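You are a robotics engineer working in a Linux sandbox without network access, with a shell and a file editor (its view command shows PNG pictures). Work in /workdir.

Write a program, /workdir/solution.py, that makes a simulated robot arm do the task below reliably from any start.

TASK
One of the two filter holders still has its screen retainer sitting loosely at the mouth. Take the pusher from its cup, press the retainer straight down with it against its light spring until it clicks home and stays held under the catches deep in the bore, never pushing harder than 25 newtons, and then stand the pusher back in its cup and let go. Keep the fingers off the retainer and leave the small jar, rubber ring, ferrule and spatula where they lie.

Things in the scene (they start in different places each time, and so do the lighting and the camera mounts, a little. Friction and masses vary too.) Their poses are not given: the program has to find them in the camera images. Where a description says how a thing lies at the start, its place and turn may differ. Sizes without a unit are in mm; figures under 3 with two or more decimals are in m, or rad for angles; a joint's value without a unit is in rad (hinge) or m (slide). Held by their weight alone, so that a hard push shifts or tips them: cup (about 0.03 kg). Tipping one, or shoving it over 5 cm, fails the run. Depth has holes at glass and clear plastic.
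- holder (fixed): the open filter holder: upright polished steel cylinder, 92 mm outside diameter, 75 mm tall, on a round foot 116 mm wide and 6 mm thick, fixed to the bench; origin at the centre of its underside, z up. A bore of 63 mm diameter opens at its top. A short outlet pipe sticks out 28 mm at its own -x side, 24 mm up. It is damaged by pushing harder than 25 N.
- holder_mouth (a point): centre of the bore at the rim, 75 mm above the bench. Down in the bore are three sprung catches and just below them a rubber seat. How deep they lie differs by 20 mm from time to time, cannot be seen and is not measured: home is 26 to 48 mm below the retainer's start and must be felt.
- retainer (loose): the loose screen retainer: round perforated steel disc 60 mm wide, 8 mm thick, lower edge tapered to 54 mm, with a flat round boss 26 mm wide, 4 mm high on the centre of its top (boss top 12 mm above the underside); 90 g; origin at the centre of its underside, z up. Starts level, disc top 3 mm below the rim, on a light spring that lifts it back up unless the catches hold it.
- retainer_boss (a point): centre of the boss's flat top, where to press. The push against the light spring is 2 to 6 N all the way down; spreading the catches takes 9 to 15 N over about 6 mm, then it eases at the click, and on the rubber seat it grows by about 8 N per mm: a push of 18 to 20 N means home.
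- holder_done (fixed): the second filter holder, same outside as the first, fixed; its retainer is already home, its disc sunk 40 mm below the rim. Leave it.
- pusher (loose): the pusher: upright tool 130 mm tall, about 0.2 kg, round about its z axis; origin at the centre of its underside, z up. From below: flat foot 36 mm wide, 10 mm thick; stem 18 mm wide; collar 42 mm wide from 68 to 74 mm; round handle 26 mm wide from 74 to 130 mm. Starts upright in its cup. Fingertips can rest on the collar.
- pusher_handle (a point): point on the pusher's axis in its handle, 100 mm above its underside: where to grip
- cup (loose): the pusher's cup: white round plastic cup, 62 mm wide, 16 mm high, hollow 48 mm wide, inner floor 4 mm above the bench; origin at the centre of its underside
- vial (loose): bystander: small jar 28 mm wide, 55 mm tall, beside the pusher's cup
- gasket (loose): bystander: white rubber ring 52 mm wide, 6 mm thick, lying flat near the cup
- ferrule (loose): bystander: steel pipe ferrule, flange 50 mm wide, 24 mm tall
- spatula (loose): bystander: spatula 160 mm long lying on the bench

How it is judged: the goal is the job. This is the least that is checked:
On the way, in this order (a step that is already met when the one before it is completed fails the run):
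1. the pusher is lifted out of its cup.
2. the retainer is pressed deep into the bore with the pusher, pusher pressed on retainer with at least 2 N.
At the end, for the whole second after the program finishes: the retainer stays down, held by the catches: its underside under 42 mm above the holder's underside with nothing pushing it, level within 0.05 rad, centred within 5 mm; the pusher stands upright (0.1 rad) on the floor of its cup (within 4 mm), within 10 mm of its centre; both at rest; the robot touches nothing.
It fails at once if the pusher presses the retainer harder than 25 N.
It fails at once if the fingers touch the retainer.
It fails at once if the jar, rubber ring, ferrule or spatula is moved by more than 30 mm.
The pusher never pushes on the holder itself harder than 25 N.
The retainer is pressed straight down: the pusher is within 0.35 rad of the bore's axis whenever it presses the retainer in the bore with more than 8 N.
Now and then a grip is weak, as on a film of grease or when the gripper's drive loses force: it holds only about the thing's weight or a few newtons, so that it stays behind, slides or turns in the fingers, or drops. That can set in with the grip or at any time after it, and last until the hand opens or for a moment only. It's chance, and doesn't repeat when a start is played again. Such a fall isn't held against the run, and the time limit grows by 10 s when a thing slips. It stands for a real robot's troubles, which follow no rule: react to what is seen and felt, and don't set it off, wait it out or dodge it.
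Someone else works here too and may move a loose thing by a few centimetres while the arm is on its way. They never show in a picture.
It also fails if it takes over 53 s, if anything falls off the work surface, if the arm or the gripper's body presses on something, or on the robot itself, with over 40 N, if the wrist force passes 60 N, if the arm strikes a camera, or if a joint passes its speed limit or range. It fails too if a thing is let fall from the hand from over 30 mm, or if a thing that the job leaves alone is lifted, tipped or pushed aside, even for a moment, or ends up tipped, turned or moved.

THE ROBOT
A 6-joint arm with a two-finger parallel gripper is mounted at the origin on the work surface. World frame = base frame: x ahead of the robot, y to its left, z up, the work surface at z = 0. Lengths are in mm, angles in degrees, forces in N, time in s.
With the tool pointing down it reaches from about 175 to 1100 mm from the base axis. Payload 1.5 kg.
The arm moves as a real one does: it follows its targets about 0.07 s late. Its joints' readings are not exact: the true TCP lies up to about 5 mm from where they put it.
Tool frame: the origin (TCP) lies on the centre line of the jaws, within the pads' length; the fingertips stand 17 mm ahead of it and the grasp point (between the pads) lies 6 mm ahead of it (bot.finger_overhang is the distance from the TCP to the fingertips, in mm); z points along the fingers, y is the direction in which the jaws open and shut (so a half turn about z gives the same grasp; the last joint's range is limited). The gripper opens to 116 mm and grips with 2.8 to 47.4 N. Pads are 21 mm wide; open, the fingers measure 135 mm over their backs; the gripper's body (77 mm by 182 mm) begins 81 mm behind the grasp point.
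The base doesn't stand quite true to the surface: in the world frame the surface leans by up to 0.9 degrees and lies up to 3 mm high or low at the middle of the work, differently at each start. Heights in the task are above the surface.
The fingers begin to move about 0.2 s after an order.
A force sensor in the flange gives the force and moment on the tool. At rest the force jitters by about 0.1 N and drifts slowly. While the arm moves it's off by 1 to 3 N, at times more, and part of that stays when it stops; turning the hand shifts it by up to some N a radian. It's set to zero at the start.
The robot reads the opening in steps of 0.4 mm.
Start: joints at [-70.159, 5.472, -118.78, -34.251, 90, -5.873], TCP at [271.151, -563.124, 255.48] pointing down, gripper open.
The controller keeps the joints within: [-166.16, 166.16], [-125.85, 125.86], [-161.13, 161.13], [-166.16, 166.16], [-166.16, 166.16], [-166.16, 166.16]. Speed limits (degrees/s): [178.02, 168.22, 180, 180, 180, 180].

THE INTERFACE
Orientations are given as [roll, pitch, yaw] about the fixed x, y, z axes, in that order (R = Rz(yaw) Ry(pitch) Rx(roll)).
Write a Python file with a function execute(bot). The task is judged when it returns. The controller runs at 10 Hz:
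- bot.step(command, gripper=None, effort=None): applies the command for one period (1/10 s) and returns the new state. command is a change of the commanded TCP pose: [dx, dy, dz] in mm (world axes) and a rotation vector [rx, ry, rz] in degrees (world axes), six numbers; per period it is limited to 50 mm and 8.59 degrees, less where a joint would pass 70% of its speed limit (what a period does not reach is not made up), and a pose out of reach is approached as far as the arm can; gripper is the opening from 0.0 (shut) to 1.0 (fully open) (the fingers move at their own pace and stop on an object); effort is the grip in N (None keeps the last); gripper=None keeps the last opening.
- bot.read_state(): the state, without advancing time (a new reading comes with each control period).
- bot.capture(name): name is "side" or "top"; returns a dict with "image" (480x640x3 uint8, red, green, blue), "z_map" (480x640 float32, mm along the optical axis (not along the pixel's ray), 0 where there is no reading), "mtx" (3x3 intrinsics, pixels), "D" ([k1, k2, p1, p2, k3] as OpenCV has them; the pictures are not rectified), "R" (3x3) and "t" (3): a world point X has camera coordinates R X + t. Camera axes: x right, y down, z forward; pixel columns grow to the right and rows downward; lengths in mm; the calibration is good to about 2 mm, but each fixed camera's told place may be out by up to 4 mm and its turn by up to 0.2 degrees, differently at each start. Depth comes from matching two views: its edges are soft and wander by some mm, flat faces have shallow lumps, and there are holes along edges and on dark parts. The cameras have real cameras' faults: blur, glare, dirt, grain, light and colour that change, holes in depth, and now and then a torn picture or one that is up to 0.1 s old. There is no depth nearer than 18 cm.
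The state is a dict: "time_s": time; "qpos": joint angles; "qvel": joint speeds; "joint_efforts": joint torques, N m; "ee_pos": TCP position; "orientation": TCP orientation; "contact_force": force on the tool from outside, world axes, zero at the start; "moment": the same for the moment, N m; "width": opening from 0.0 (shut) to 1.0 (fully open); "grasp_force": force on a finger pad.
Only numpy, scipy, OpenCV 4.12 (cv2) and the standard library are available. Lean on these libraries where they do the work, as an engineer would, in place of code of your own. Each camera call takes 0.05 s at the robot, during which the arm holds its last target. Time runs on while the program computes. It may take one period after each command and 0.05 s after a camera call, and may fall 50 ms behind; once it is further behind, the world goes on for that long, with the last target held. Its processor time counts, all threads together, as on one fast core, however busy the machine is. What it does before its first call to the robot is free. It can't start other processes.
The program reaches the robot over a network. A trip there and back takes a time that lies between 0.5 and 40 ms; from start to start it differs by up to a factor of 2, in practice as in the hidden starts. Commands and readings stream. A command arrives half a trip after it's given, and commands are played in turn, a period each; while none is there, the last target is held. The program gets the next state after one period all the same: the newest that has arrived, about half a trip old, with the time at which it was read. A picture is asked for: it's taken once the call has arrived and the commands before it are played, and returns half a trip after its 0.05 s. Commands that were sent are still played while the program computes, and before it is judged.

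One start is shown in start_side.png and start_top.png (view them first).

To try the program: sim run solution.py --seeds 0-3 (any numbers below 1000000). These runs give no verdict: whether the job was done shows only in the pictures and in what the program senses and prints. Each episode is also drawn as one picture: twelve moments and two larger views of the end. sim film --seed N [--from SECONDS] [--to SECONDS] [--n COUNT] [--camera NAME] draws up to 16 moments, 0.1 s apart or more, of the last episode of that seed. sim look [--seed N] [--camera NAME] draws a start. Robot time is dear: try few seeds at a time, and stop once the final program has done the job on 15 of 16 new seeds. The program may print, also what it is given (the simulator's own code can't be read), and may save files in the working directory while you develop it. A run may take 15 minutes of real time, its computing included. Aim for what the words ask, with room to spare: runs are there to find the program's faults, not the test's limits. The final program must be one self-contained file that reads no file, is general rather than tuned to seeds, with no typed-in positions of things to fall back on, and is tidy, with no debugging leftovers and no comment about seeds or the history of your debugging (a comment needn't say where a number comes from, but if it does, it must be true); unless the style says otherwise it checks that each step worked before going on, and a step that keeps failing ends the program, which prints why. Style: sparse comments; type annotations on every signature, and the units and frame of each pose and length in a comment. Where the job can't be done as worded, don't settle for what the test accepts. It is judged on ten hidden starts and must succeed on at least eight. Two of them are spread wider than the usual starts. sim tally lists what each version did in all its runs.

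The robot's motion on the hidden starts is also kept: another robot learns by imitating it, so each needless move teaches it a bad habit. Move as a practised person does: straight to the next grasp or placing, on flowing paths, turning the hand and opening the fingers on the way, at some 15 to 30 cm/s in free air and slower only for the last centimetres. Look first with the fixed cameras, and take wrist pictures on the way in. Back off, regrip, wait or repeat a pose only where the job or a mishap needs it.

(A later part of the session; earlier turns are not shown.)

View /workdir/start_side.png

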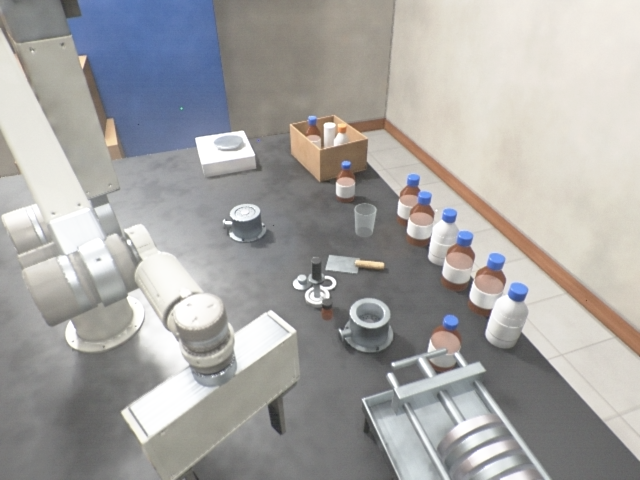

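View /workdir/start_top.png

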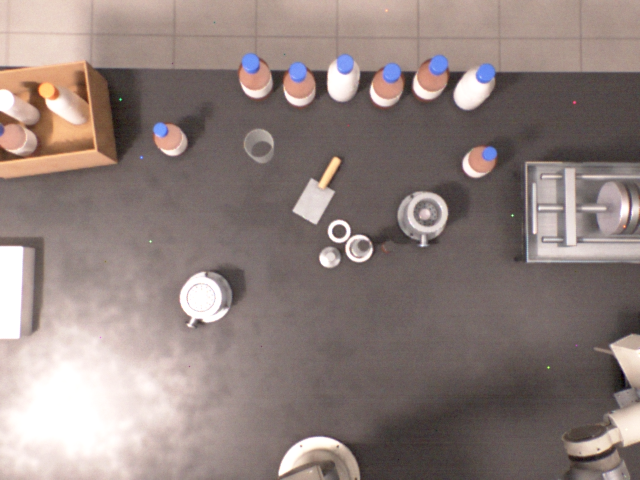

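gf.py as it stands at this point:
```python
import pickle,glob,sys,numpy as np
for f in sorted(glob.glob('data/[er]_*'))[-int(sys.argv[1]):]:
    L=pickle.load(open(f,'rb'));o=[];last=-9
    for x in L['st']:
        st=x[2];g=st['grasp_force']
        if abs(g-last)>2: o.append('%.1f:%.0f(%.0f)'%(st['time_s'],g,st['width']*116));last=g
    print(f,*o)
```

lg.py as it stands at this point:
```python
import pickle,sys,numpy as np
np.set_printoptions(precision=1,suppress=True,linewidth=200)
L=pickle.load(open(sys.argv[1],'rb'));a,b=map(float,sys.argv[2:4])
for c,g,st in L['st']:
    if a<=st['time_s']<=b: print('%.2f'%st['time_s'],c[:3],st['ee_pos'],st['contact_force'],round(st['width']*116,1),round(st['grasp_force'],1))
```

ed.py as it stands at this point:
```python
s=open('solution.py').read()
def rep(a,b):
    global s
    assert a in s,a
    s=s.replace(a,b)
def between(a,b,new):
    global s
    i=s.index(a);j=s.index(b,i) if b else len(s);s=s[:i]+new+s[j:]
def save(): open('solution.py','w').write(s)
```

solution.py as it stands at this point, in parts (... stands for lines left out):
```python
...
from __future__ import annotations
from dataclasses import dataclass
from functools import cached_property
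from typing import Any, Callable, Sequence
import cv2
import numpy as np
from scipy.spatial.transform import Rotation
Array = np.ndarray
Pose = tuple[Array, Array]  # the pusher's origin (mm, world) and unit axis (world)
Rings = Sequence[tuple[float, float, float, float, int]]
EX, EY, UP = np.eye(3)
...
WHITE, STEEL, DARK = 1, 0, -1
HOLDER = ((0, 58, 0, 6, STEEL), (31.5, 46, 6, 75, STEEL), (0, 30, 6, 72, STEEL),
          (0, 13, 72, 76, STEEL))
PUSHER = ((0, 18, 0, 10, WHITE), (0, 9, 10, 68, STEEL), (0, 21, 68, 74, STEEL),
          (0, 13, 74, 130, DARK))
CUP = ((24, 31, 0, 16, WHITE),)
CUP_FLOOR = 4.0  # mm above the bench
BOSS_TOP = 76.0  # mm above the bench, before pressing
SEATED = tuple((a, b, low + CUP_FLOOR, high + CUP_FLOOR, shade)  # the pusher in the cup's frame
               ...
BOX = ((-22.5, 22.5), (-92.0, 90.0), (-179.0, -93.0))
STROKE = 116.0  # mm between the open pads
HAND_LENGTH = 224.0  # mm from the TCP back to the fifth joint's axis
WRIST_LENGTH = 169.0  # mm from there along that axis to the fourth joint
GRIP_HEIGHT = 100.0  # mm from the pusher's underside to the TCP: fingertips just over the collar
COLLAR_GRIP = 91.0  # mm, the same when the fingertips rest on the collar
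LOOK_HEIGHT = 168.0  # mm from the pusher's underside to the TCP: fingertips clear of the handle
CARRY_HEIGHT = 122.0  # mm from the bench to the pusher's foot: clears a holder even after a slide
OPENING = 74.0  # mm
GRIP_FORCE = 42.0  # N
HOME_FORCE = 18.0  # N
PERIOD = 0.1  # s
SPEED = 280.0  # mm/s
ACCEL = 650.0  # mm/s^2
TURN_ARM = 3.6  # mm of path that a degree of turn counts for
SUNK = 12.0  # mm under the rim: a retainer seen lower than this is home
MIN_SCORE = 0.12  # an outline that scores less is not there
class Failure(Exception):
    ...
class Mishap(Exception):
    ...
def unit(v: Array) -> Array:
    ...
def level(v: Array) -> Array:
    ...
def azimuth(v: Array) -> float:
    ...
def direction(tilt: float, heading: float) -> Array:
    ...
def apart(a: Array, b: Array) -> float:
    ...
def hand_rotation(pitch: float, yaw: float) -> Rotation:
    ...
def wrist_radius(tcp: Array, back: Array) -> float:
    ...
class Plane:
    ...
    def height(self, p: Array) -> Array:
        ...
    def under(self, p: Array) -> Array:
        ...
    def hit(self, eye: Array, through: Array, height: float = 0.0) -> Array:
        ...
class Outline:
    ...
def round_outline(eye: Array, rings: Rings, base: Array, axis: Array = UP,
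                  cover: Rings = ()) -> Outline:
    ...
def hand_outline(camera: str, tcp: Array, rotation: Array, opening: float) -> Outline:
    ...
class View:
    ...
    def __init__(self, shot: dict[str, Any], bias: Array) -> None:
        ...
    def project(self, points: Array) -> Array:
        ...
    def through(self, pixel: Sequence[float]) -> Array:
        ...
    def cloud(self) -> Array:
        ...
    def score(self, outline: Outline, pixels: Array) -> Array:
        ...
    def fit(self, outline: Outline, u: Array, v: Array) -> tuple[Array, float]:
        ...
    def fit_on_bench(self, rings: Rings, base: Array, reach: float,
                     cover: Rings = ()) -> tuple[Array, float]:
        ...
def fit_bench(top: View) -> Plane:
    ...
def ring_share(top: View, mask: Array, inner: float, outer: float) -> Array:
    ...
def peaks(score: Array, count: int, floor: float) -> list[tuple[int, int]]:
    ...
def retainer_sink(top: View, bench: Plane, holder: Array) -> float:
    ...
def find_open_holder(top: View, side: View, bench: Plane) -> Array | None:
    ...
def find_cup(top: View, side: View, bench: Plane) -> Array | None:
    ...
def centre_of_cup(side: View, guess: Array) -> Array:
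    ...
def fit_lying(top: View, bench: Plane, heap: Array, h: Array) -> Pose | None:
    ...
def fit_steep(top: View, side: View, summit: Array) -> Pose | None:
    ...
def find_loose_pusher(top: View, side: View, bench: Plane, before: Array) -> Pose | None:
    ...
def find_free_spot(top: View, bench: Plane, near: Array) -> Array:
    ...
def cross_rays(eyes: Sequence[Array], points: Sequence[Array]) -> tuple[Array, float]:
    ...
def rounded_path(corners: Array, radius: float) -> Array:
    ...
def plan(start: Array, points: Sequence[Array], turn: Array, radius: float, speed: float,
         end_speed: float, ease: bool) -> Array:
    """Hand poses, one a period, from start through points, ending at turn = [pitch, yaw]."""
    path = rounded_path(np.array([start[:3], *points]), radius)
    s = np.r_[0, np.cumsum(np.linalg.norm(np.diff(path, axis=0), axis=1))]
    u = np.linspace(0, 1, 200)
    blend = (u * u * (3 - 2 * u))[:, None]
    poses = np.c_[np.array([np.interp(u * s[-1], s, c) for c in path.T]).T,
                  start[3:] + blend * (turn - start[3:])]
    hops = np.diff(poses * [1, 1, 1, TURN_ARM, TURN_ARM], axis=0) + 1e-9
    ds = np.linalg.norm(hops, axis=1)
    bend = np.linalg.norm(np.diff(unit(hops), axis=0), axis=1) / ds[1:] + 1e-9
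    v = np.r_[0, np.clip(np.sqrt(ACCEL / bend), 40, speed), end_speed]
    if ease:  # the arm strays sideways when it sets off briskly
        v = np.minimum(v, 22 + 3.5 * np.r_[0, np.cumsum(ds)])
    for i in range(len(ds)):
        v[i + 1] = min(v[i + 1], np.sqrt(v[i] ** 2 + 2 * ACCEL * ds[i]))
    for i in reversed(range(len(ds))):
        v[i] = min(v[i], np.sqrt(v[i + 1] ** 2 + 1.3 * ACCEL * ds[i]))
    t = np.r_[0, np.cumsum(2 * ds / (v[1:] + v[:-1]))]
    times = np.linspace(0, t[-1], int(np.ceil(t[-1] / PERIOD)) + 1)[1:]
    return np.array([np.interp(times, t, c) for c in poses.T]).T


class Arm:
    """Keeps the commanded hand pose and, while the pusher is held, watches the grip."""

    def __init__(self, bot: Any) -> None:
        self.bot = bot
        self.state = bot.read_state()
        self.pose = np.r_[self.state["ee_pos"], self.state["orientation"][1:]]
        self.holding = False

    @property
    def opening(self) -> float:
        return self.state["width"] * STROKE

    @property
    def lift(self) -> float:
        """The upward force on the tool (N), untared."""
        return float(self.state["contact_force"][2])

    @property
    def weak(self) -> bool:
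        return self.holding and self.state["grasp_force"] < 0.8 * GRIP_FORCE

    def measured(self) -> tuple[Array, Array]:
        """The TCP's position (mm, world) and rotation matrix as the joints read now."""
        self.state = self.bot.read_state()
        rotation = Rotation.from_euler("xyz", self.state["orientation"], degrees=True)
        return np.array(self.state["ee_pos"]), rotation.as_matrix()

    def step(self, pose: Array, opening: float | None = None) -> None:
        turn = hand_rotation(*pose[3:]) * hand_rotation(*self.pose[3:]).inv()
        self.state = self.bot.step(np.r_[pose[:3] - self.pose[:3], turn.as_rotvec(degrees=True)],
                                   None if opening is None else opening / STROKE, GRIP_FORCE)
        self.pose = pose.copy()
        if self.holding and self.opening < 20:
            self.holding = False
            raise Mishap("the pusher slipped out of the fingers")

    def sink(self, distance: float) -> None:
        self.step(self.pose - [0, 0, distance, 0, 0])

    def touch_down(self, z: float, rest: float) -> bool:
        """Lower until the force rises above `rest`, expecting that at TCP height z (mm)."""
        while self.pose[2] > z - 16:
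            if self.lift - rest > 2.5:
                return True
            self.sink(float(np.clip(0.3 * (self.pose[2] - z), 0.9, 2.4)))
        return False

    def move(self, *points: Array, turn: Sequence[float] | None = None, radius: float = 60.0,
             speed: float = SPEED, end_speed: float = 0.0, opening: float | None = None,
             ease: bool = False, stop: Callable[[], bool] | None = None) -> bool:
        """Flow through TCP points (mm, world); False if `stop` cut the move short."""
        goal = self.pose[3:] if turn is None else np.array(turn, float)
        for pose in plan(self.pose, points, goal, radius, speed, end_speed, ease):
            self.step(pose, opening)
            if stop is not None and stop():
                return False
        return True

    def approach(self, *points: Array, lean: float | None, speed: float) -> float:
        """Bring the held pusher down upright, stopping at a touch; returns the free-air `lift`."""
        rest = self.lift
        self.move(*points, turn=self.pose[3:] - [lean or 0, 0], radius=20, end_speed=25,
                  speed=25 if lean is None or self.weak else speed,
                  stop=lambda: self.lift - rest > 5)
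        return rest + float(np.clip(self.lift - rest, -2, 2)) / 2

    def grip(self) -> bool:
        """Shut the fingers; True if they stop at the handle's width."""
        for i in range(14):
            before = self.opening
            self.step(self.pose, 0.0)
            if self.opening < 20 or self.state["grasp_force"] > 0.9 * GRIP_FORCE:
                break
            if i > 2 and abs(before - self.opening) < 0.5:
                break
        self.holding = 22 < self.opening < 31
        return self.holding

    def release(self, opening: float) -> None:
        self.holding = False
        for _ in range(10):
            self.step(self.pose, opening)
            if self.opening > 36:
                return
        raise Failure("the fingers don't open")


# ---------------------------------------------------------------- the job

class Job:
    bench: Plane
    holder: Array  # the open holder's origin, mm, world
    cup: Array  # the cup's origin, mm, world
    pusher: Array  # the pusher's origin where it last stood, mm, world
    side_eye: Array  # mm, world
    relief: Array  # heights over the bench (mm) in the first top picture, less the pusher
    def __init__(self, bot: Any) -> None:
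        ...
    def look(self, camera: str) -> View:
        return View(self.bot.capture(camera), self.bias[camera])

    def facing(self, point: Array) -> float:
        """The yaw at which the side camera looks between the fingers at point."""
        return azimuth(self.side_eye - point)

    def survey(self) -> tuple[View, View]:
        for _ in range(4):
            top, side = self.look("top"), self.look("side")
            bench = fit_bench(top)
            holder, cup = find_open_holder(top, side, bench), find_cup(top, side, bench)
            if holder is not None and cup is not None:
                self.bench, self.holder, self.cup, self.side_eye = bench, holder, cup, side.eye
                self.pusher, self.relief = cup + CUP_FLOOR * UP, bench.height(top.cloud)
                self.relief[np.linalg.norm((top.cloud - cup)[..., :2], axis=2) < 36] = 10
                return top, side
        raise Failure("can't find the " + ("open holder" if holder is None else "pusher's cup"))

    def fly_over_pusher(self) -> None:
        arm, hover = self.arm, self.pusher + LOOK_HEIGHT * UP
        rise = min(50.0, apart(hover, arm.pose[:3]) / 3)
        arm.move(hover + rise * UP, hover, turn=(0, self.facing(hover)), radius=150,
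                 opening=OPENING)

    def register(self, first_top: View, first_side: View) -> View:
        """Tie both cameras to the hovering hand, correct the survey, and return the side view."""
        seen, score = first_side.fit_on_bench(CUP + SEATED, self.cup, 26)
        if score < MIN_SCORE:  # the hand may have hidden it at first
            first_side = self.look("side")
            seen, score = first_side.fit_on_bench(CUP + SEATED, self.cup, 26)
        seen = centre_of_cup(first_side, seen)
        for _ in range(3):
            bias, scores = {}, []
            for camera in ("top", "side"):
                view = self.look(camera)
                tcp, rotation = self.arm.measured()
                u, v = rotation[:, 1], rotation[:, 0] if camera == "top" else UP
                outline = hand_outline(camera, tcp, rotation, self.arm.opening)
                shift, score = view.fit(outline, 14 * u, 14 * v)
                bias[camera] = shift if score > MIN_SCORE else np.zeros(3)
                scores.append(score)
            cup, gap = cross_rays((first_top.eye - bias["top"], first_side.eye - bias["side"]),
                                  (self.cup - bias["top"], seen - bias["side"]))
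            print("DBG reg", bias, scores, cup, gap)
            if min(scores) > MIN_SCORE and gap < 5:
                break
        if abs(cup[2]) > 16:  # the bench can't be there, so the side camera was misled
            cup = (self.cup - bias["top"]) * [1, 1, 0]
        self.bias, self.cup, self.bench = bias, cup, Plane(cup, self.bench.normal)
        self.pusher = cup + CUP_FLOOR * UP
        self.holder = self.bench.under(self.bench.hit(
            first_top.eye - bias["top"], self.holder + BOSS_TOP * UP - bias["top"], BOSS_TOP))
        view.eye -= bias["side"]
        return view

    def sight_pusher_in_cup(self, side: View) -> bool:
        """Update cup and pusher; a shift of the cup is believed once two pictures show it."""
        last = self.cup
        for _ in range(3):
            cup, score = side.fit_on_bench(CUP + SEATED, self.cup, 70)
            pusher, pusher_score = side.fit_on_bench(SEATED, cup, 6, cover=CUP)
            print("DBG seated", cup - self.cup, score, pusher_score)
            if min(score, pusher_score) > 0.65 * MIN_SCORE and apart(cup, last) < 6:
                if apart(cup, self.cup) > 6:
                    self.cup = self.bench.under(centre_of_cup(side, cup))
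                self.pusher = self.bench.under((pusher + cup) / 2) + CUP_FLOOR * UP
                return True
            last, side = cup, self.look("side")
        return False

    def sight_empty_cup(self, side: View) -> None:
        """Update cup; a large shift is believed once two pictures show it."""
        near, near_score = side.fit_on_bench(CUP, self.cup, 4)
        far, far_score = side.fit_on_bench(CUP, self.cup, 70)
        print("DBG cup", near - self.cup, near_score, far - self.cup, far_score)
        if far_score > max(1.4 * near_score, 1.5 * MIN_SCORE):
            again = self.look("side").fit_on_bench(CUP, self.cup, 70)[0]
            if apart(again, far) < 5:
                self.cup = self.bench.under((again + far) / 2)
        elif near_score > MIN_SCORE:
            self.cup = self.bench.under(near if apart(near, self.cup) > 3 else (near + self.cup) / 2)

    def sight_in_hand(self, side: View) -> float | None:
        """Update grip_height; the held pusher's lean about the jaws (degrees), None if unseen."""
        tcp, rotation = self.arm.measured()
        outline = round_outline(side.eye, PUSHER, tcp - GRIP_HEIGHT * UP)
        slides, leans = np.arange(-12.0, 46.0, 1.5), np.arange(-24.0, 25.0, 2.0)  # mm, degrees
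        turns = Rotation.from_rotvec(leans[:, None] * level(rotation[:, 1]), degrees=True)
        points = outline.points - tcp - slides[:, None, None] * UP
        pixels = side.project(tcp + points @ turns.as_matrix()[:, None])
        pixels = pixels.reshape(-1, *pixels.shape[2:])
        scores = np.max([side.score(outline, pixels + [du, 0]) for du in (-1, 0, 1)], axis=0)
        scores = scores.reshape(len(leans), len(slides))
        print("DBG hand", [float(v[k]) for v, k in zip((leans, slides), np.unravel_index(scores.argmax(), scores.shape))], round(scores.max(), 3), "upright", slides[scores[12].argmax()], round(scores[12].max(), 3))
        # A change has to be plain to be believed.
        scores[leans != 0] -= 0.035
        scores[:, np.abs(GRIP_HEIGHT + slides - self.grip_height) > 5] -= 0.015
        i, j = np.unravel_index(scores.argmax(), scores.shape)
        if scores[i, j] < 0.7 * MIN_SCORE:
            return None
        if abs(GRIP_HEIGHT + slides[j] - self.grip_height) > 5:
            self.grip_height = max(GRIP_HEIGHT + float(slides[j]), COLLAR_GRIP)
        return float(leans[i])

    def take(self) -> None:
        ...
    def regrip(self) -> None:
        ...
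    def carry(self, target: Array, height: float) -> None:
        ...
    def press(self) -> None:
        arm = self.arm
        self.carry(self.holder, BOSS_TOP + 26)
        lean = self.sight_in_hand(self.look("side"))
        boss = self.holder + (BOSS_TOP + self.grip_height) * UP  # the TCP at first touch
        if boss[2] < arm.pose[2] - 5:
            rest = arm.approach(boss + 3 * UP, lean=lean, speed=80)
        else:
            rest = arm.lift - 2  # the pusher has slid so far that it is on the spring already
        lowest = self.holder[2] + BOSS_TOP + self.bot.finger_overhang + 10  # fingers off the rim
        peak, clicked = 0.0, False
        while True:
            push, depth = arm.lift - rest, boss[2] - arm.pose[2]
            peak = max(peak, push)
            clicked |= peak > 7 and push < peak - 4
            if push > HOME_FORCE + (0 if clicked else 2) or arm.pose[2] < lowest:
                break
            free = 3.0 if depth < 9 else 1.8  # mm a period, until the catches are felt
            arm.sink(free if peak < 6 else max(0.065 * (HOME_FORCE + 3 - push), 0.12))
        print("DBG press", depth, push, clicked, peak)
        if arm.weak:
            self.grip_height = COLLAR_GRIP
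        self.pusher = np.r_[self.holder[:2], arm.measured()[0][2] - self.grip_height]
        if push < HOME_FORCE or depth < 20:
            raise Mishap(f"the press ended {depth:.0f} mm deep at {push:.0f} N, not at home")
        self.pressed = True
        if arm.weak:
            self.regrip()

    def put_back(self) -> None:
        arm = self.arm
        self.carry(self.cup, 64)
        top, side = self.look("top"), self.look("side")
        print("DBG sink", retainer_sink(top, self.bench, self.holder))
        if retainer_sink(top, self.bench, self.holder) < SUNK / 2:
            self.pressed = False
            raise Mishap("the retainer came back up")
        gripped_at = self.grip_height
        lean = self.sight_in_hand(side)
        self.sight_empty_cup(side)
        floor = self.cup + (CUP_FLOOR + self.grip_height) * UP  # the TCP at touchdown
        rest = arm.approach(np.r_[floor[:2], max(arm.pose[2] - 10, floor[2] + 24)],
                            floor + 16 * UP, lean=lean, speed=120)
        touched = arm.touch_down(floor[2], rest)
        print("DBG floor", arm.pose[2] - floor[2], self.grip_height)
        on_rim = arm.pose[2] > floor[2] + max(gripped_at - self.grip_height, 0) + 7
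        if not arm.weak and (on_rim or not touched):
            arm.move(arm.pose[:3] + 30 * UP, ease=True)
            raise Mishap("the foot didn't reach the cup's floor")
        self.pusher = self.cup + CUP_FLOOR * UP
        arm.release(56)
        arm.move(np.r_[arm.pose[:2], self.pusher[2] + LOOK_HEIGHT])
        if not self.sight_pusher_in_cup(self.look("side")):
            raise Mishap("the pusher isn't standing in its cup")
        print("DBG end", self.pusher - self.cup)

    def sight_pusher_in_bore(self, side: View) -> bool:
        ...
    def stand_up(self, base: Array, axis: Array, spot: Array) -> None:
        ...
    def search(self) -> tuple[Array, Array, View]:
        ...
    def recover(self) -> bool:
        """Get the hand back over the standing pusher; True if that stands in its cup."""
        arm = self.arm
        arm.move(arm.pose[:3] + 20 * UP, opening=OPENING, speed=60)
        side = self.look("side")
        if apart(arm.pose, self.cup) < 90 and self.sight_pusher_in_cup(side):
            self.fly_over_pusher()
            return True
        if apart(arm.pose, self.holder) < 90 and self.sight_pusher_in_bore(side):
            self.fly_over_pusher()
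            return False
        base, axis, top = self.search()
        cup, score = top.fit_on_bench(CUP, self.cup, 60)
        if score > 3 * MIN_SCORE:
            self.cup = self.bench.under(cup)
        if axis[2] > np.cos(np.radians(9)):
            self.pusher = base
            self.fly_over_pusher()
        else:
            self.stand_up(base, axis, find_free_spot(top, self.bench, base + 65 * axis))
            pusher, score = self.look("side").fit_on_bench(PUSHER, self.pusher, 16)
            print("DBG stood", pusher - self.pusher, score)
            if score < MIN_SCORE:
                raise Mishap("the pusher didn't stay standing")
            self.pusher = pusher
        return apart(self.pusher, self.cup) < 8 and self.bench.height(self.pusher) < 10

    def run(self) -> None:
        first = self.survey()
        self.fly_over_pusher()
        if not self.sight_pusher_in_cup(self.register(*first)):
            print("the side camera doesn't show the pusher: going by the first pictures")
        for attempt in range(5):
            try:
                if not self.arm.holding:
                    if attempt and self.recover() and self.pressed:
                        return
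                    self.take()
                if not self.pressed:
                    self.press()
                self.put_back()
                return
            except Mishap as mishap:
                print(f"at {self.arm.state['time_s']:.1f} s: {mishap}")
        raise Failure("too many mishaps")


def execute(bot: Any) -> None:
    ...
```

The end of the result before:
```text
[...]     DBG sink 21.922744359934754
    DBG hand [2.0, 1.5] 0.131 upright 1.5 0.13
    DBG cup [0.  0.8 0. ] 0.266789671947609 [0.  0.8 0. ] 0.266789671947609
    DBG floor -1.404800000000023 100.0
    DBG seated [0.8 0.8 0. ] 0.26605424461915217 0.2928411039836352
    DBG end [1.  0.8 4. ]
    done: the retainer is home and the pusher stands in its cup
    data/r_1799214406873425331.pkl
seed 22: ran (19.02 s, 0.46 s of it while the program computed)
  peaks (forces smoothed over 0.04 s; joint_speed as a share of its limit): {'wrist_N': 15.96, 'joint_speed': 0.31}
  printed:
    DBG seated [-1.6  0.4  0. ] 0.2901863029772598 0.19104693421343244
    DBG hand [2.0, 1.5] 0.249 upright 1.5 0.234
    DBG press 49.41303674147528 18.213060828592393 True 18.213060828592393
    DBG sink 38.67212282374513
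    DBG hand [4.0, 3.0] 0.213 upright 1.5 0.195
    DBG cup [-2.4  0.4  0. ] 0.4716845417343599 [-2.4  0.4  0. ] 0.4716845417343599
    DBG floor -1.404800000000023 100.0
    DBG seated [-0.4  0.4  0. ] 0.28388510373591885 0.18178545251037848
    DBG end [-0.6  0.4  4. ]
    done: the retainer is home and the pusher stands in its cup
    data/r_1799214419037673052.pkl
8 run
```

```bash
cd /workdir; python3 gf.py 8; cat > t12.py <<'E'
from solution import *
import pickle,sys
rows=[]
for f in sys.argv[1:]:
    C=[c for c in pickle.load(open(f,'rb'))['cap'] if c[0]=='side'];row=[];last=None
    for n,c,s in C[1:]:
        if last is not None and np.linalg.norm(s['ee_pos']-last)<3: continue
        last=s['ee_pos'];v=View(c,np.zeros(3));u=v.project(s['ee_pos']-[0,0,90])
        row.append(cv2.resize(cv2.getRectSubPix(c['image'][...,::-1].copy(),(70,100),tuple(u)),None,fx=5,fy=5,interpolation=cv2.INTER_CUBIC))
    rows.append(np.hstack((row+[0*row[0]]*4)[:4]))
cv2.imwrite('pics/e.png',np.vstack(rows))
E
python3 t12.py data/r_1799214412665035484.pkl data/r_1799214406873425331.pkl data/r_1799214386765288969.pkl; python3 lg.py data/r_1799214412665035484.pkl 14 21
```

View /workdir/pics/e.png

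```text
data/r_1799214386765288969.pkl 0.5:0(116) 4.6:43(25) 15.3:0(32)
data/r_1799214388122889060.pkl 0.5:0(116) 5.0:42(25) 6.3:33(25) 6.4:42(25) 15.8:0(32)
data/r_1799214388362131831.pkl 0.5:0(116) 5.1:6(26) 5.2:42(25) 15.6:0(32)
data/r_1799214403585705260.pkl 0.5:0(116) 4.4:42(25) 14.7:0(32)
data/r_1799214405004793475.pkl 0.5:0(116) 4.7:42(25) 15.1:0(32)
data/r_1799214406873425331.pkl 0.5:0(116) 5.3:42(25) 17.6:0(32)
data/r_1799214412665035484.pkl 0.5:0(116) 5.8:42(25) 12.7:44(25) 13.0:47(25) 13.7:43(25) 20.2:2(32)
data/r_1799214419037673052.pkl 0.4:0(116) 4.8:42(25) 16.6:0(32)
14.01 [ 0.  -0.  15.8] [616.9 310.3 170.1] [ 1.4  0.6 -2.9] 25.2 43.1
14.11 [ 0.5 -2.4 18.1] [618.4 310.9 189.1] [ 1.9  0.6 -2. ] 25.2 43.1
14.21 [ 1.4 -6.8 13.1] [619.4 308.8 207.5] [ 1.2  1.  -1.7] 25.2 43.1
14.31 [  2.2 -10.9   8.6] [621.6 301.1 220.9] [ 1.2  1.4 -1.4] 25.2 43.1
14.41 [  3.3 -16.3   4.4] [625.4 288.  228.9] [ 0.6  1.9 -1.8] 25.2 43.1
14.51 [  4.5 -22.6   0.4] [632.4 269.9 235.1] [ 1.4  2.1 -0.8] 25.2 43.1
14.61 [  5.3 -26.3   0. ] [637.7 245.7 235.5] [ 0.9  2.7 -1.9] 25.2 43.1
14.71 [  5.3 -26.3   0. ] [641.9 218.3 233.9] [ 0.6  0.9 -2.3] 25.2 43.1
14.81 [  4.8 -24.    0. ] [646.6 191.8 233.3] [ 1.1  1.  -2. ] 25.2 43.1
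14.91 [  4.  -20.1  -0.6] [651.  168.3 233.1] [ 1.7  1.1 -2.6] 25.2 43.1
15.01 [  3.1 -15.6  -4.6] [654.7 149.2 232.2] [ 0.9  0.5 -2.5] 25.2 43.1
15.11 [  2.1 -10.6  -8.8] [657.9 135.3 229.5] [ 1.4  0.3 -0.3] 25.2 43.1
15.21 [  1.3  -6.5 -13.4] [659.1 126.5 218.6] [ 1.5  0.6 -1. ] 25.2 43.1
15.31 [  0.4  -2.  -13.4] [658.8 121.7 201.6] [ 1.8  0.6 -2.4] 25.2 43.1
15.41 [ 0.  -0.1 -9.7] [657.6 120.7 185.7] [ 1.2  1.  -3. ] 25.2 43.1
15.51 [ 0.   0.  -5.8] [657.3 120.6 175.9] [ 1.5  1.2 -2.3] 25.2 43.1
15.61 [ 0.  0. -2.] [657.8 120.7 172.1] [ 1.5  1.1 -2. ] 25.2 43.1
15.88 [ 0.  0. -2.] [658.6 120.7 172.1] [ 0.9  0.9 -1.7] 25.2 43.1
15.98 [ 0.  -0.  -2.5] [659.5 120.8 171.6] [ 1.7  0.7 -1.4] 25.2 43.1
16.08 [ 0.   0.  -2.5] [658.9 120.8 168.4] [ 1.8  1.2 -1.7] 25.2 43.1
16.18 [ 0.   0.  -2.5] [658.4 120.7 164.9] [ 1.9  1.5 -2. ] 25.2 43.1
16.28 [-0.  -0.  -2.5] [658.4 120.7 162.1] [ 1.6  1.1 -1.8] 25.2 43.1
16.38 [ 0.   0.  -2.5] [658.5 120.7 159.7] [ 0.9  0.5 -1.8] 25.2 43.1
16.48 [ 0.   0.  -2.5] [658.5 120.7 157.3] [ 1.6  0.9 -1.9] 25.2 43.1
16.58 [ 0.   0.  -2.5] [658.5 120.7 154.8] [ 1.3  0.3 -1.5] 25.2 43.1
16.68 [ 0.   0.  -2.5] [658.5 120.7 152.3] [ 1.5  1.  -1.7] 25.2 43.1
16.78 [ 0.   0.  -2.5] [658.5 120.7 149.9] [ 1.4  0.9 -1.9] 25.2 43.1
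16.88 [ 0.   0.  -2.5] [658.5 120.7 147.4] [ 1.9  0.7 -1.4] 25.2 43.1
16.98 [-0.   0.  -2.5] [658.5 120.7 144.9] [ 0.9  1.5 -1.7] 25.2 43.1
17.08 [ 0.   0.  -2.5] [658.5 120.7 142.5] [ 1.5  0.8 -1.4] 25.2 43.1
17.18 [ 0.   0.  -2.5] [658.5 120.7 140. ] [ 1.7  1.1 -1.5] 25.2 43.1
17.28 [ 0.   0.  -2.5] [658.5 120.7 137.5] [ 1.2  1.  -1.9] 25.2 43.1
17.38 [ 0.   0.  -2.5] [658.5 120.7 135. ] [ 1.8  1.1 -1.7] 25.2 43.1
17.48 [ 0.   0.  -2.5] [658.5 120.7 132.6] [ 1.6  0.8 -2.1] 25.2 43.1
17.58 [ 0.   0.  -2.5] [658.5 120.7 130.1] [ 1.3  1.4 -1.5] 25.2 43.1
17.68 [ 0.   0.  -2.4] [658.5 120.7 127.6] [ 1.4  0.9 -1.7] 25.2 43.1
17.78 [ 0.   0.  -2.4] [658.5 120.7 125.2] [ 1.6  1.3 -1.4] 25.2 43.1
17.88 [ 0.   0.  -2.4] [658.5 120.7 122.8] [ 1.8  0.9 -1.7] 25.2 43.1
17.98 [ 0.   0.  -2.4] [658.5 120.7 120.5] [ 1.5  0.8 -2. ] 25.2 43.1
18.08 [ 0.   0.  -1.9] [658.4 120.7 118.1] [ 1.5  0.9 -1.5] 25.2 43.1
18.18 [ 0.   0.  -1.3] [658.4 120.6 116.3] [ 1.4  0.9 -1.9] 25.2 43.1
18.28 [ 0.   0.  -0.9] [658.4 120.6 115.1] [ 1.4  0.8 -1.7] 25.2 43.1
18.38 [ 0.   0.  -0.9] [658.5 120.7 114.4] [ 1.7  0.5 -1.7] 25.2 43.1
18.48 [ 0.   0.  -0.9] [658.6 120.7 113.6] [ 1.7  0.8 -1.5] 25.2 43.1
18.58 [ 0.   0.  -0.9] [658.5 120.7 112.7] [ 1.5  0.7 -1.4] 25.2 43.1
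18.68 [ 0.   0.  -0.9] [658.5 120.7 111.7] [ 1.7  0.7 -1.5] 25.2 43.1
18.78 [ 0.   0.  -0.9] [658.5 120.7 110.8] [ 1.1  0.8 -2.1] 25.2 43.1
18.88 [ 0.   0.  -0.9] [658.5 120.7 109.9] [ 1.4  1.2 -1.9] 25.2 43.1
18.98 [ 0.   0.  -0.9] [658.5 120.7 109. ] [ 1.6  1.4 -1.5] 25.2 43.1
19.08 [ 0.   0.  -0.9] [658.5 120.7 108.1] [ 1.7  1.2 -1.5] 25.2 43.1
19.18 [ 0.   0.  -0.9] [658.5 120.7 107.2] [ 1.8  1.3 -1.4] 25.2 43.1
19.28 [ 0.   0.  -0.9] [658.5 120.7 106.3] [ 1.6  0.8 -1.7] 25.2 43.1
19.38 [ 0.   0.  -0.9] [658.5 120.7 105.4] [ 1.4  0.4 -1.7] 25.2 43.1
19.48 [ 0.   0.  -0.9] [658.5 120.7 104.5] [ 1.7  0.9 -1.9] 25.2 43.1
19.58 [ 0.   0.  -0.9] [658.5 120.7 103.6] [ 1.6  0.5 -1.7] 25.2 43.1
19.68 [ 0.   0.  -0.9] [658.5 120.7 102.7] [ 1.3  0.7 -1.8] 25.2 43.1
19.78 [ 0.   0.  -0.9] [658.5 120.7 101.8] [ 1.2  1.3 -2.1] 25.2 43.1
19.88 [ 0.   0.  -0.9] [658.9 120.7 101.3] [-0.1  0.8  3.8] 25.2 44.0
19.98 [0. 0. 0.] [659.3 120.7 101.2] [-0.6  0.9  7. ] 25.2 44.7
20.08 [0. 0. 0.] [659.3 120.7 101.2] [-0.4  1.   6.8] 25.2 44.7
20.18 [0. 0. 0.] [659.2 120.7 101.2] [0.8 1.2 4.3] 32.3 1.9
20.28 [0. 0. 0.] [659.1 120.7 101. ] [1.5 1.1 0.3] 44.7 0.0
20.38 [0.  0.  3.2] [659.1 120.7 100.9] [1.6 0.8 0.1] 54.1 0.0
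20.48 [0.  0.  9.5] [657.5 120.6 101.5] [ 1.4  1.2 -0.8] 55.6 0.0
20.58 [ 0.   0.  15.9] [655.1 120.4 110.8] [ 1.2  1.4 -1.2] 56.0 0.0
20.68 [ 0.   0.  18.5] [653.3 120.2 127.5] [ 1.1  1.2 -0.9] 56.0 0.0
20.78 [ 0.   0.  14.5] [653.7 120.2 146.4] [2.2 0.5 0.1] 56.0 0.0
20.88 [ 0.   0.  10.3] [654.9 120.3 161.6] [0.9 0.8 0.2] 56.0 0.0
20.98 [0.  0.  6.2] [656.3 120.5 172.1] [ 0.   0.5 -0.8] 56.0 0.0
```

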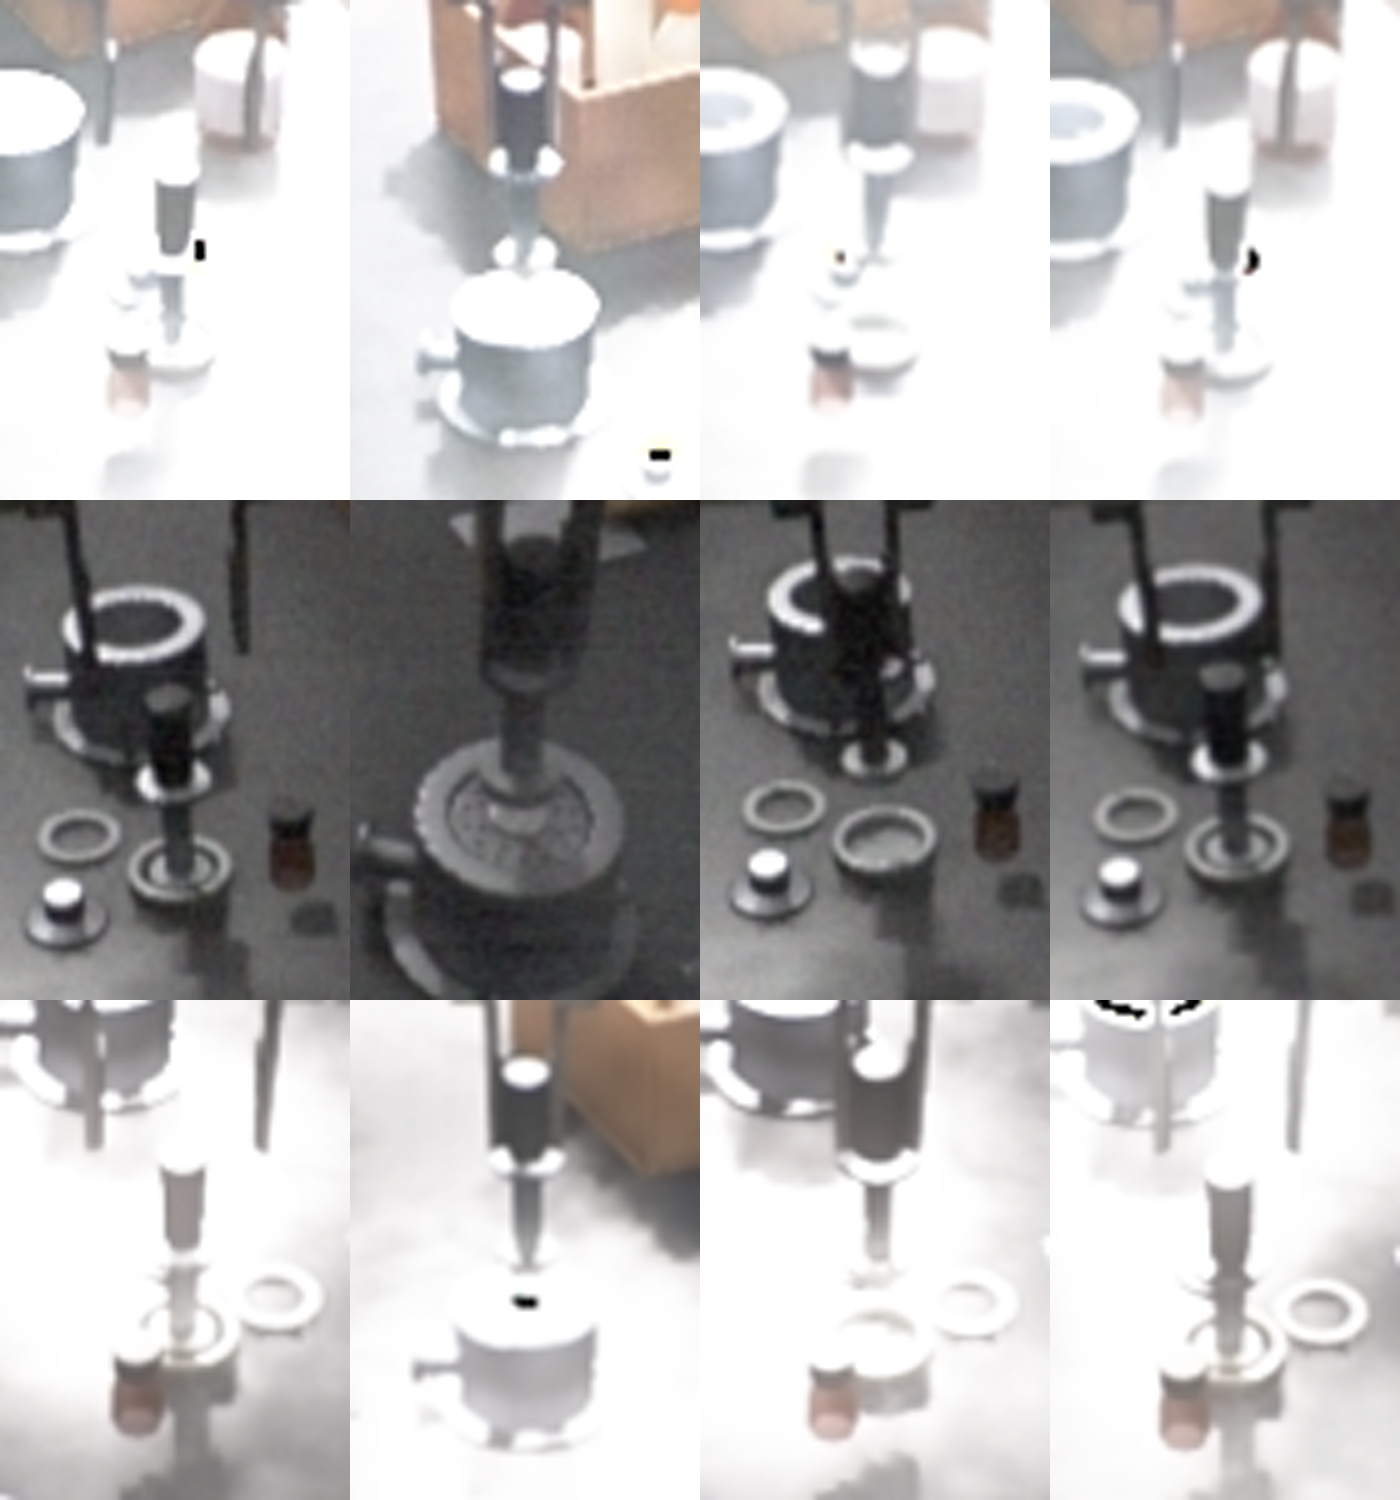

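```bash
cd /workdir; python3 - <<'E'
from ed import *
between("    def sight_pusher_in_cup","    def sight_in_hand",'''    def sight_pusher_in_cup(self, side: View) -> bool:
        """Update cup and pusher; a shift of the cup is believed once two pictures show it."""
        last = self.cup
        for _ in range(3):
            cup, _ = side.fit_on_bench(CUP + SEATED, self.cup, 70)
            pusher, score = side.fit_on_bench(SEATED, cup, 6, cover=CUP)
            print("DBG seated", cup - self.cup, _, score)
            if score > 0.7 * MIN_SCORE and apart(cup, last) < 6:
                if apart(cup, self.cup) > 6:
                    old, new = (side.fit_on_bench(CUP, c, 2)[1] for c in (self.cup, cup))
                    if old > new + MIN_SCORE / 2:  # the pusher stands beside the cup
                        return False
                    self.cup = self.bench.under(centre_of_cup(side, cup))
                self.pusher = self.bench.under((pusher + cup) / 2) + CUP_FLOOR * UP
                return True
            last, side = cup, self.look("side")
        return False

    def sight_empty_cup(self, camera: str, view: View) -> None:
        """Update cup; a large shift is believed once two pictures show it."""
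        near, near_score = view.fit_on_bench(CUP, self.cup, 4)
        far, far_score = view.fit_on_bench(CUP, self.cup, 70)
        print("DBG cup", camera, near - self.cup, round(near_score, 2), far - self.cup, round(far_score, 2))
        if far_score > max(1.4 * near_score, 1.5 * MIN_SCORE):
            # What looked like the cup there from the start is some other ring.
            if self.first[camera].fit_on_bench(CUP, far, 0)[1] < 0.6 * far_score:
                again = self.look(camera).fit_on_bench(CUP, self.cup, 70)[0]
                if apart(again, far) < 5:
                    self.cup = self.bench.under((again + far) / 2)
        elif near_score > 1.5 * MIN_SCORE:
            self.cup = self.bench.under(near if apart(near, self.cup) > 3 else (near + self.cup) / 2)

''')
rep("if scores[i, j] < 0.7 * MIN_SCORE:","if scores[i, j] < 0.5 * MIN_SCORE:")
rep("    side_eye: Array  # mm, world\n","    first: dict[str, View]  # each camera's picture before anything moved\n")
rep("azimuth(self.side_eye - point)",'azimuth(self.first["side"].eye - point)')
rep("def survey(self) -> tuple[View, View]:","def survey(self) -> None:")
rep("self.bench, self.holder, self.cup, self.side_eye = bench, holder, cup, side.eye",'self.bench, self.holder, self.cup = bench, holder, cup\n                self.first = {"top": top, "side": side}')
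rep("                return top, side\n","                return\n")
rep("def register(self, first_top: View, first_side: View) -> View:","def register(self) -> View:")
rep("        seen, score = first_side.fit_on_bench(CUP + SEATED, self.cup, 26)\n        if score < MIN_SCORE:",'        first_top, first_side = self.first["top"], self.first["side"]\n        seen, score = first_side.fit_on_bench(CUP + SEATED, self.cup, 26)\n        if score < MIN_SCORE / 2:')
rep('''        view.eye -= bias["side"]
''','''        for camera, earlier in (*self.first.items(), ("side", view)):
            earlier.eye -= bias[camera]
''')
rep("        first = self.survey()\n","        self.survey()\n")
rep("self.register(*first)","self.register()")
rep("        self.sight_empty_cup(side)\n",'        self.sight_empty_cup("side", side)\n')
rep("        self.pressed = True\n",'        self.pressed = True\n        self.sight_empty_cup("top", self.look("top"))\n')
rep('''        cup, score = top.fit_on_bench(CUP, self.cup, 60)
        if score > 3 * MIN_SCORE:
            self.cup = self.bench.under(cup)
''','''        self.sight_empty_cup("top", top)
''')
save()
E
cat > rig.txt <<'E'

_step = Spy.step
def step(s, c, g=None, e=None):
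    # test rig: a feeble or absent grip, once, until the program opens the hand
    import inspect
    if not hasattr(s, 'n'): s.n = 0; s.cnt = 0
    if s.n == 0 and WHERE in [f.function for f in inspect.stack(0)[:8]]:
        s.cnt += 1
        if s.cnt >= K: s.n = 1; s.z = s.b.read_state()['ee_pos'][2]; print('RIG', s.b.read_state()['time_s'])
    if s.n == 1 and g: s.n = 2
    fake = False
    if s.n == 1:
        if MODE == 'feeble': e = 2.8; g = 0.0
        else:
            fake = True; g = 0.29 if s.b.read_state()['ee_pos'][2] < s.z + 38 else 0.0
    st = _step(s, c, g, e)
    if fake: st = dict(st, grasp_force=42.0)
    return st
Spy.step = step
E
t(){ (cat solution.py wrap.txt rig.txt; echo "MODE='$1';WHERE='$2';K=$3") > dev$4.py; sim run dev$4.py --seeds $4 | grep -v 'DBG reg'; }
t feeble press 2 18; t feeble press 14 23; t behind put_back 1 24; t behind press 1 25
(cat solution.py wrap.txt drop.txt; echo "WHERE='put_back';K=15") > dev.py; sim run dev.py --seeds 14
```

```text
seed 18: ran (20.3 s, 0.47 s of it while the program computed)
  peaks (forces smoothed over 0.04 s; joint_speed as a share of its limit): {'wrist_N': 16.95, 'joint_speed': 0.29}
  printed:
    DBG seated [ 0.8 -0.4  0. ] 0.06253118083869905 0.13674851172197833
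    RIG 5.55
    the grip is weak: gripping afresh
    DBG hand [4.0, 0.0] 0.17 upright -1.5 0.164
    DBG press 38.06543709992303 18.56936184059252 True 18.56936184059252
    DBG cup top [0. 0. 0.] 0.49 [0. 0. 0.] 0.49
    DBG sink 16.19830123838686
    DBG hand [2.0, 0.0] 0.115 upright 0.0 0.113
    DBG cup side [ 2.4 -1.2  0. ] 0.0 [13.2 16.   0. ] 0.07
    DBG floor -2.3048000000000286 100.0
    DBG seated [1.2 0.  0. ] 0.06043083215729365 0.13061539431097247
    DBG end [1.2 0.4 4. ]
    done: the retainer is home and the pusher stands in its cup
    data/r_1799214500076139775.pkl
seed 18 drawn, picture: /workdir/pics/film_72_18.png
1 run
seed 23: ran (20.64 s, 0.52 s of it while the program computed)
  peaks (forces smoothed over 0.04 s; joint_speed as a share of its limit): {'wrist_N': 17.19, 'joint_speed': 0.31}
  printed:
    DBG seated [0.  0.8 0. ] 0.29368738495586383 0.2476645872771597
    RIG 6.2917
    DBG hand [2.0, -3.0] 0.131 upright -3.0 0.128
    DBG press 44.91915390681126 18.543337181070395 True 18.543337181070395
    DBG cup top [0.8 0.  0. ] 0.6 [0.8 0.  0. ] 0.6
    the grip is weak: gripping afresh
    DBG sink 33.59421499004442
    DBG hand [2.0, 4.5] 0.202 upright 3.0 0.196
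    DBG cup side [-1.2  0.8  0. ] 0.42 [-1.2  0.8  0. ] 0.42
    DBG floor 1.2951999999999941 100.0
    DBG seated [0.4 0.4 0. ] 0.292804696777819 0.24896903415638433
    DBG end [0.6 0.6 4. ]
    done: the retainer is home and the pusher stands in its cup
    data/r_1799214524689727390.pkl
seed 23 drawn, picture: /workdir/pics/film_73_23.png
1 run
seed 24: ran (22.19 s, 0.52 s of it while the program computed)
  peaks (forces smoothed over 0.04 s; joint_speed as a share of its limit): {'wrist_N': 16.07, 'joint_speed': 0.3}
  printed:
    DBG seated [0.4 0.  0. ] 0.2814400916412976 0.2738565944282563
    DBG hand [0.0, 0.0] 0.145 upright 0.0 0.145
    DBG press 42.082077003276225 18.128390827991208 True 18.128390827991208
    DBG cup top [-0.8  0.4  0. ] 0.53 [-0.8  0.4  0. ] 0.53
    RIG 11.2917
    at 12.5 s: the pusher slipped out of the fingers
    DBG bore [  2.3  -0.7 -12.4] 0.2207772016520077
    DBG sink 29.04807053477888
    DBG hand [2.0, 1.5] 0.125 upright 0.0 0.12
    DBG cup side [1.2 0.4 0. ] 0.35 [1.2 0.4 0. ] 0.35
    DBG floor -0.5048000000000172 100.0
    DBG seated [1.6 0.  0. ] 0.2815139208965831 0.2886833430650456
    DBG end [1.4 0.6 4. ]
    done: the retainer is home and the pusher stands in its cup
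    data/r_1799214549626339616.pkl
seed 24 drawn, picture: /workdir/pics/film_74_24.png
1 run
seed 25: ran (22.28 s, 0.6 s of it while the program computed)
  peaks (forces smoothed over 0.04 s; joint_speed as a share of its limit): {'wrist_N': 16.3, 'joint_speed': 0.3}
  printed:
    DBG seated [ 1.2 -0.4  0. ] 0.2938404260117232 0.2654667766854495
    RIG 5.15
    at 6.3 s: the pusher slipped out of the fingers
    DBG seated [ 1.2 -0.4  0. ] 0.32493476830008994 0.30027941649244494
    DBG hand [0.0, 1.5] 0.167 upright 1.5 0.167
    DBG press 42.40796584684216 18.01084908792654 True 18.01084908792654
    DBG cup top [-0.8  0.4  0. ] 0.58 [-0.8  0.4  0. ] 0.58
    DBG sink 28.29569529951682
    DBG hand [2.0, 1.5] 0.209 upright 1.5 0.203
    DBG cup side [ 1.6 -0.4  0. ] 0.43 [ 1.6 -0.4  0. ] 0.43
    DBG floor -1.404800000000023 100.0
    DBG seated [ 2.  -0.4  0. ] 0.3106331613303426 0.27433577806939535
    DBG end [ 2.2 -0.4  4. ]
    done: the retainer is home and the pusher stands in its cup
    data/r_1799214574901469424.pkl
seed 25 drawn, picture: /workdir/pics/film_75_25.png
1 run
seed 14: ran (37.37 s, 0.82 s of it while the program computed)
  peaks (forces smoothed over 0.04 s; joint_speed as a share of its limit): {'wrist_N': 20.55, 'joint_speed': 0.53}
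  printed:
    DBG reg {'top': array([-1.4,  1.1, -0. ]), 'side': array([-0.8,  0.2, -4. ])} [0.627788810905963, 0.3695688254359169] [482.9 157.1  -2.1] 1.3367577837740683
    DBG seated [0.8 0.4 0. ] 0.25486226127537237 0.232782859669001
    DBG hand [0.0, 1.5] 0.165 upright 1.5 0.165
    DBG press 48.88965076497655 18.317785919681857 True 18.317785919681857
    DBG cup top [-0.4  0.   0. ] 0.23 [-0.4  0.   0. ] 0.23
    DROP 12.8917 [516.8 199.6 224.2]
    at 13.5 s: the pusher slipped out of the fingers
    DBG seated [ 2.4 -1.6  0. ] 0.05817209325126712 -0.0031193059673801852
    DBG seated [ 2.4 -1.6  0. ] 0.06446284960595523 0.009582264052192572
    DBG seated [ 2.4 -1.6  0. ] 0.07782700694196251 0.015454485118176334
    DBG loose 545 37.888576140707755 (array([488.3,  71.2,  16. ]), array([-91.7, -39.7,   4.5]))
    DBG loose 501 35.752782455302295 (array([485.5,  71.6,  16. ]), array([-91.9, -39.1,   4.5]))
    DBG cup top [ 1.6 -1.2  0. ] 0.57 [ 1.6 -1.2  0. ] 0.57
    DBG stood [-1.6  3.6  0. ] 0.321255615501538
    DBG sink 35.824828244406795
    DBG hand [0.0, 0.0] 0.135 upright 0.0 0.135
    DBG cup side [ 1.6 -1.2  0. ] 0.35 [ 1.6 -1.2  0. ] 0.35
    DBG floor -1.404800000000023 100.0
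    DBG seated [1.6 0.  0. ] 0.2525488347937231 0.2306228693554332
    DBG end [1.4 0.  4. ]
    done: the retainer is home and the pusher stands in its cup
    data/r_1799214616474403759.pkl
seed 14 drawn, picture: /workdir/pics/film_76_14.png
1 run
```

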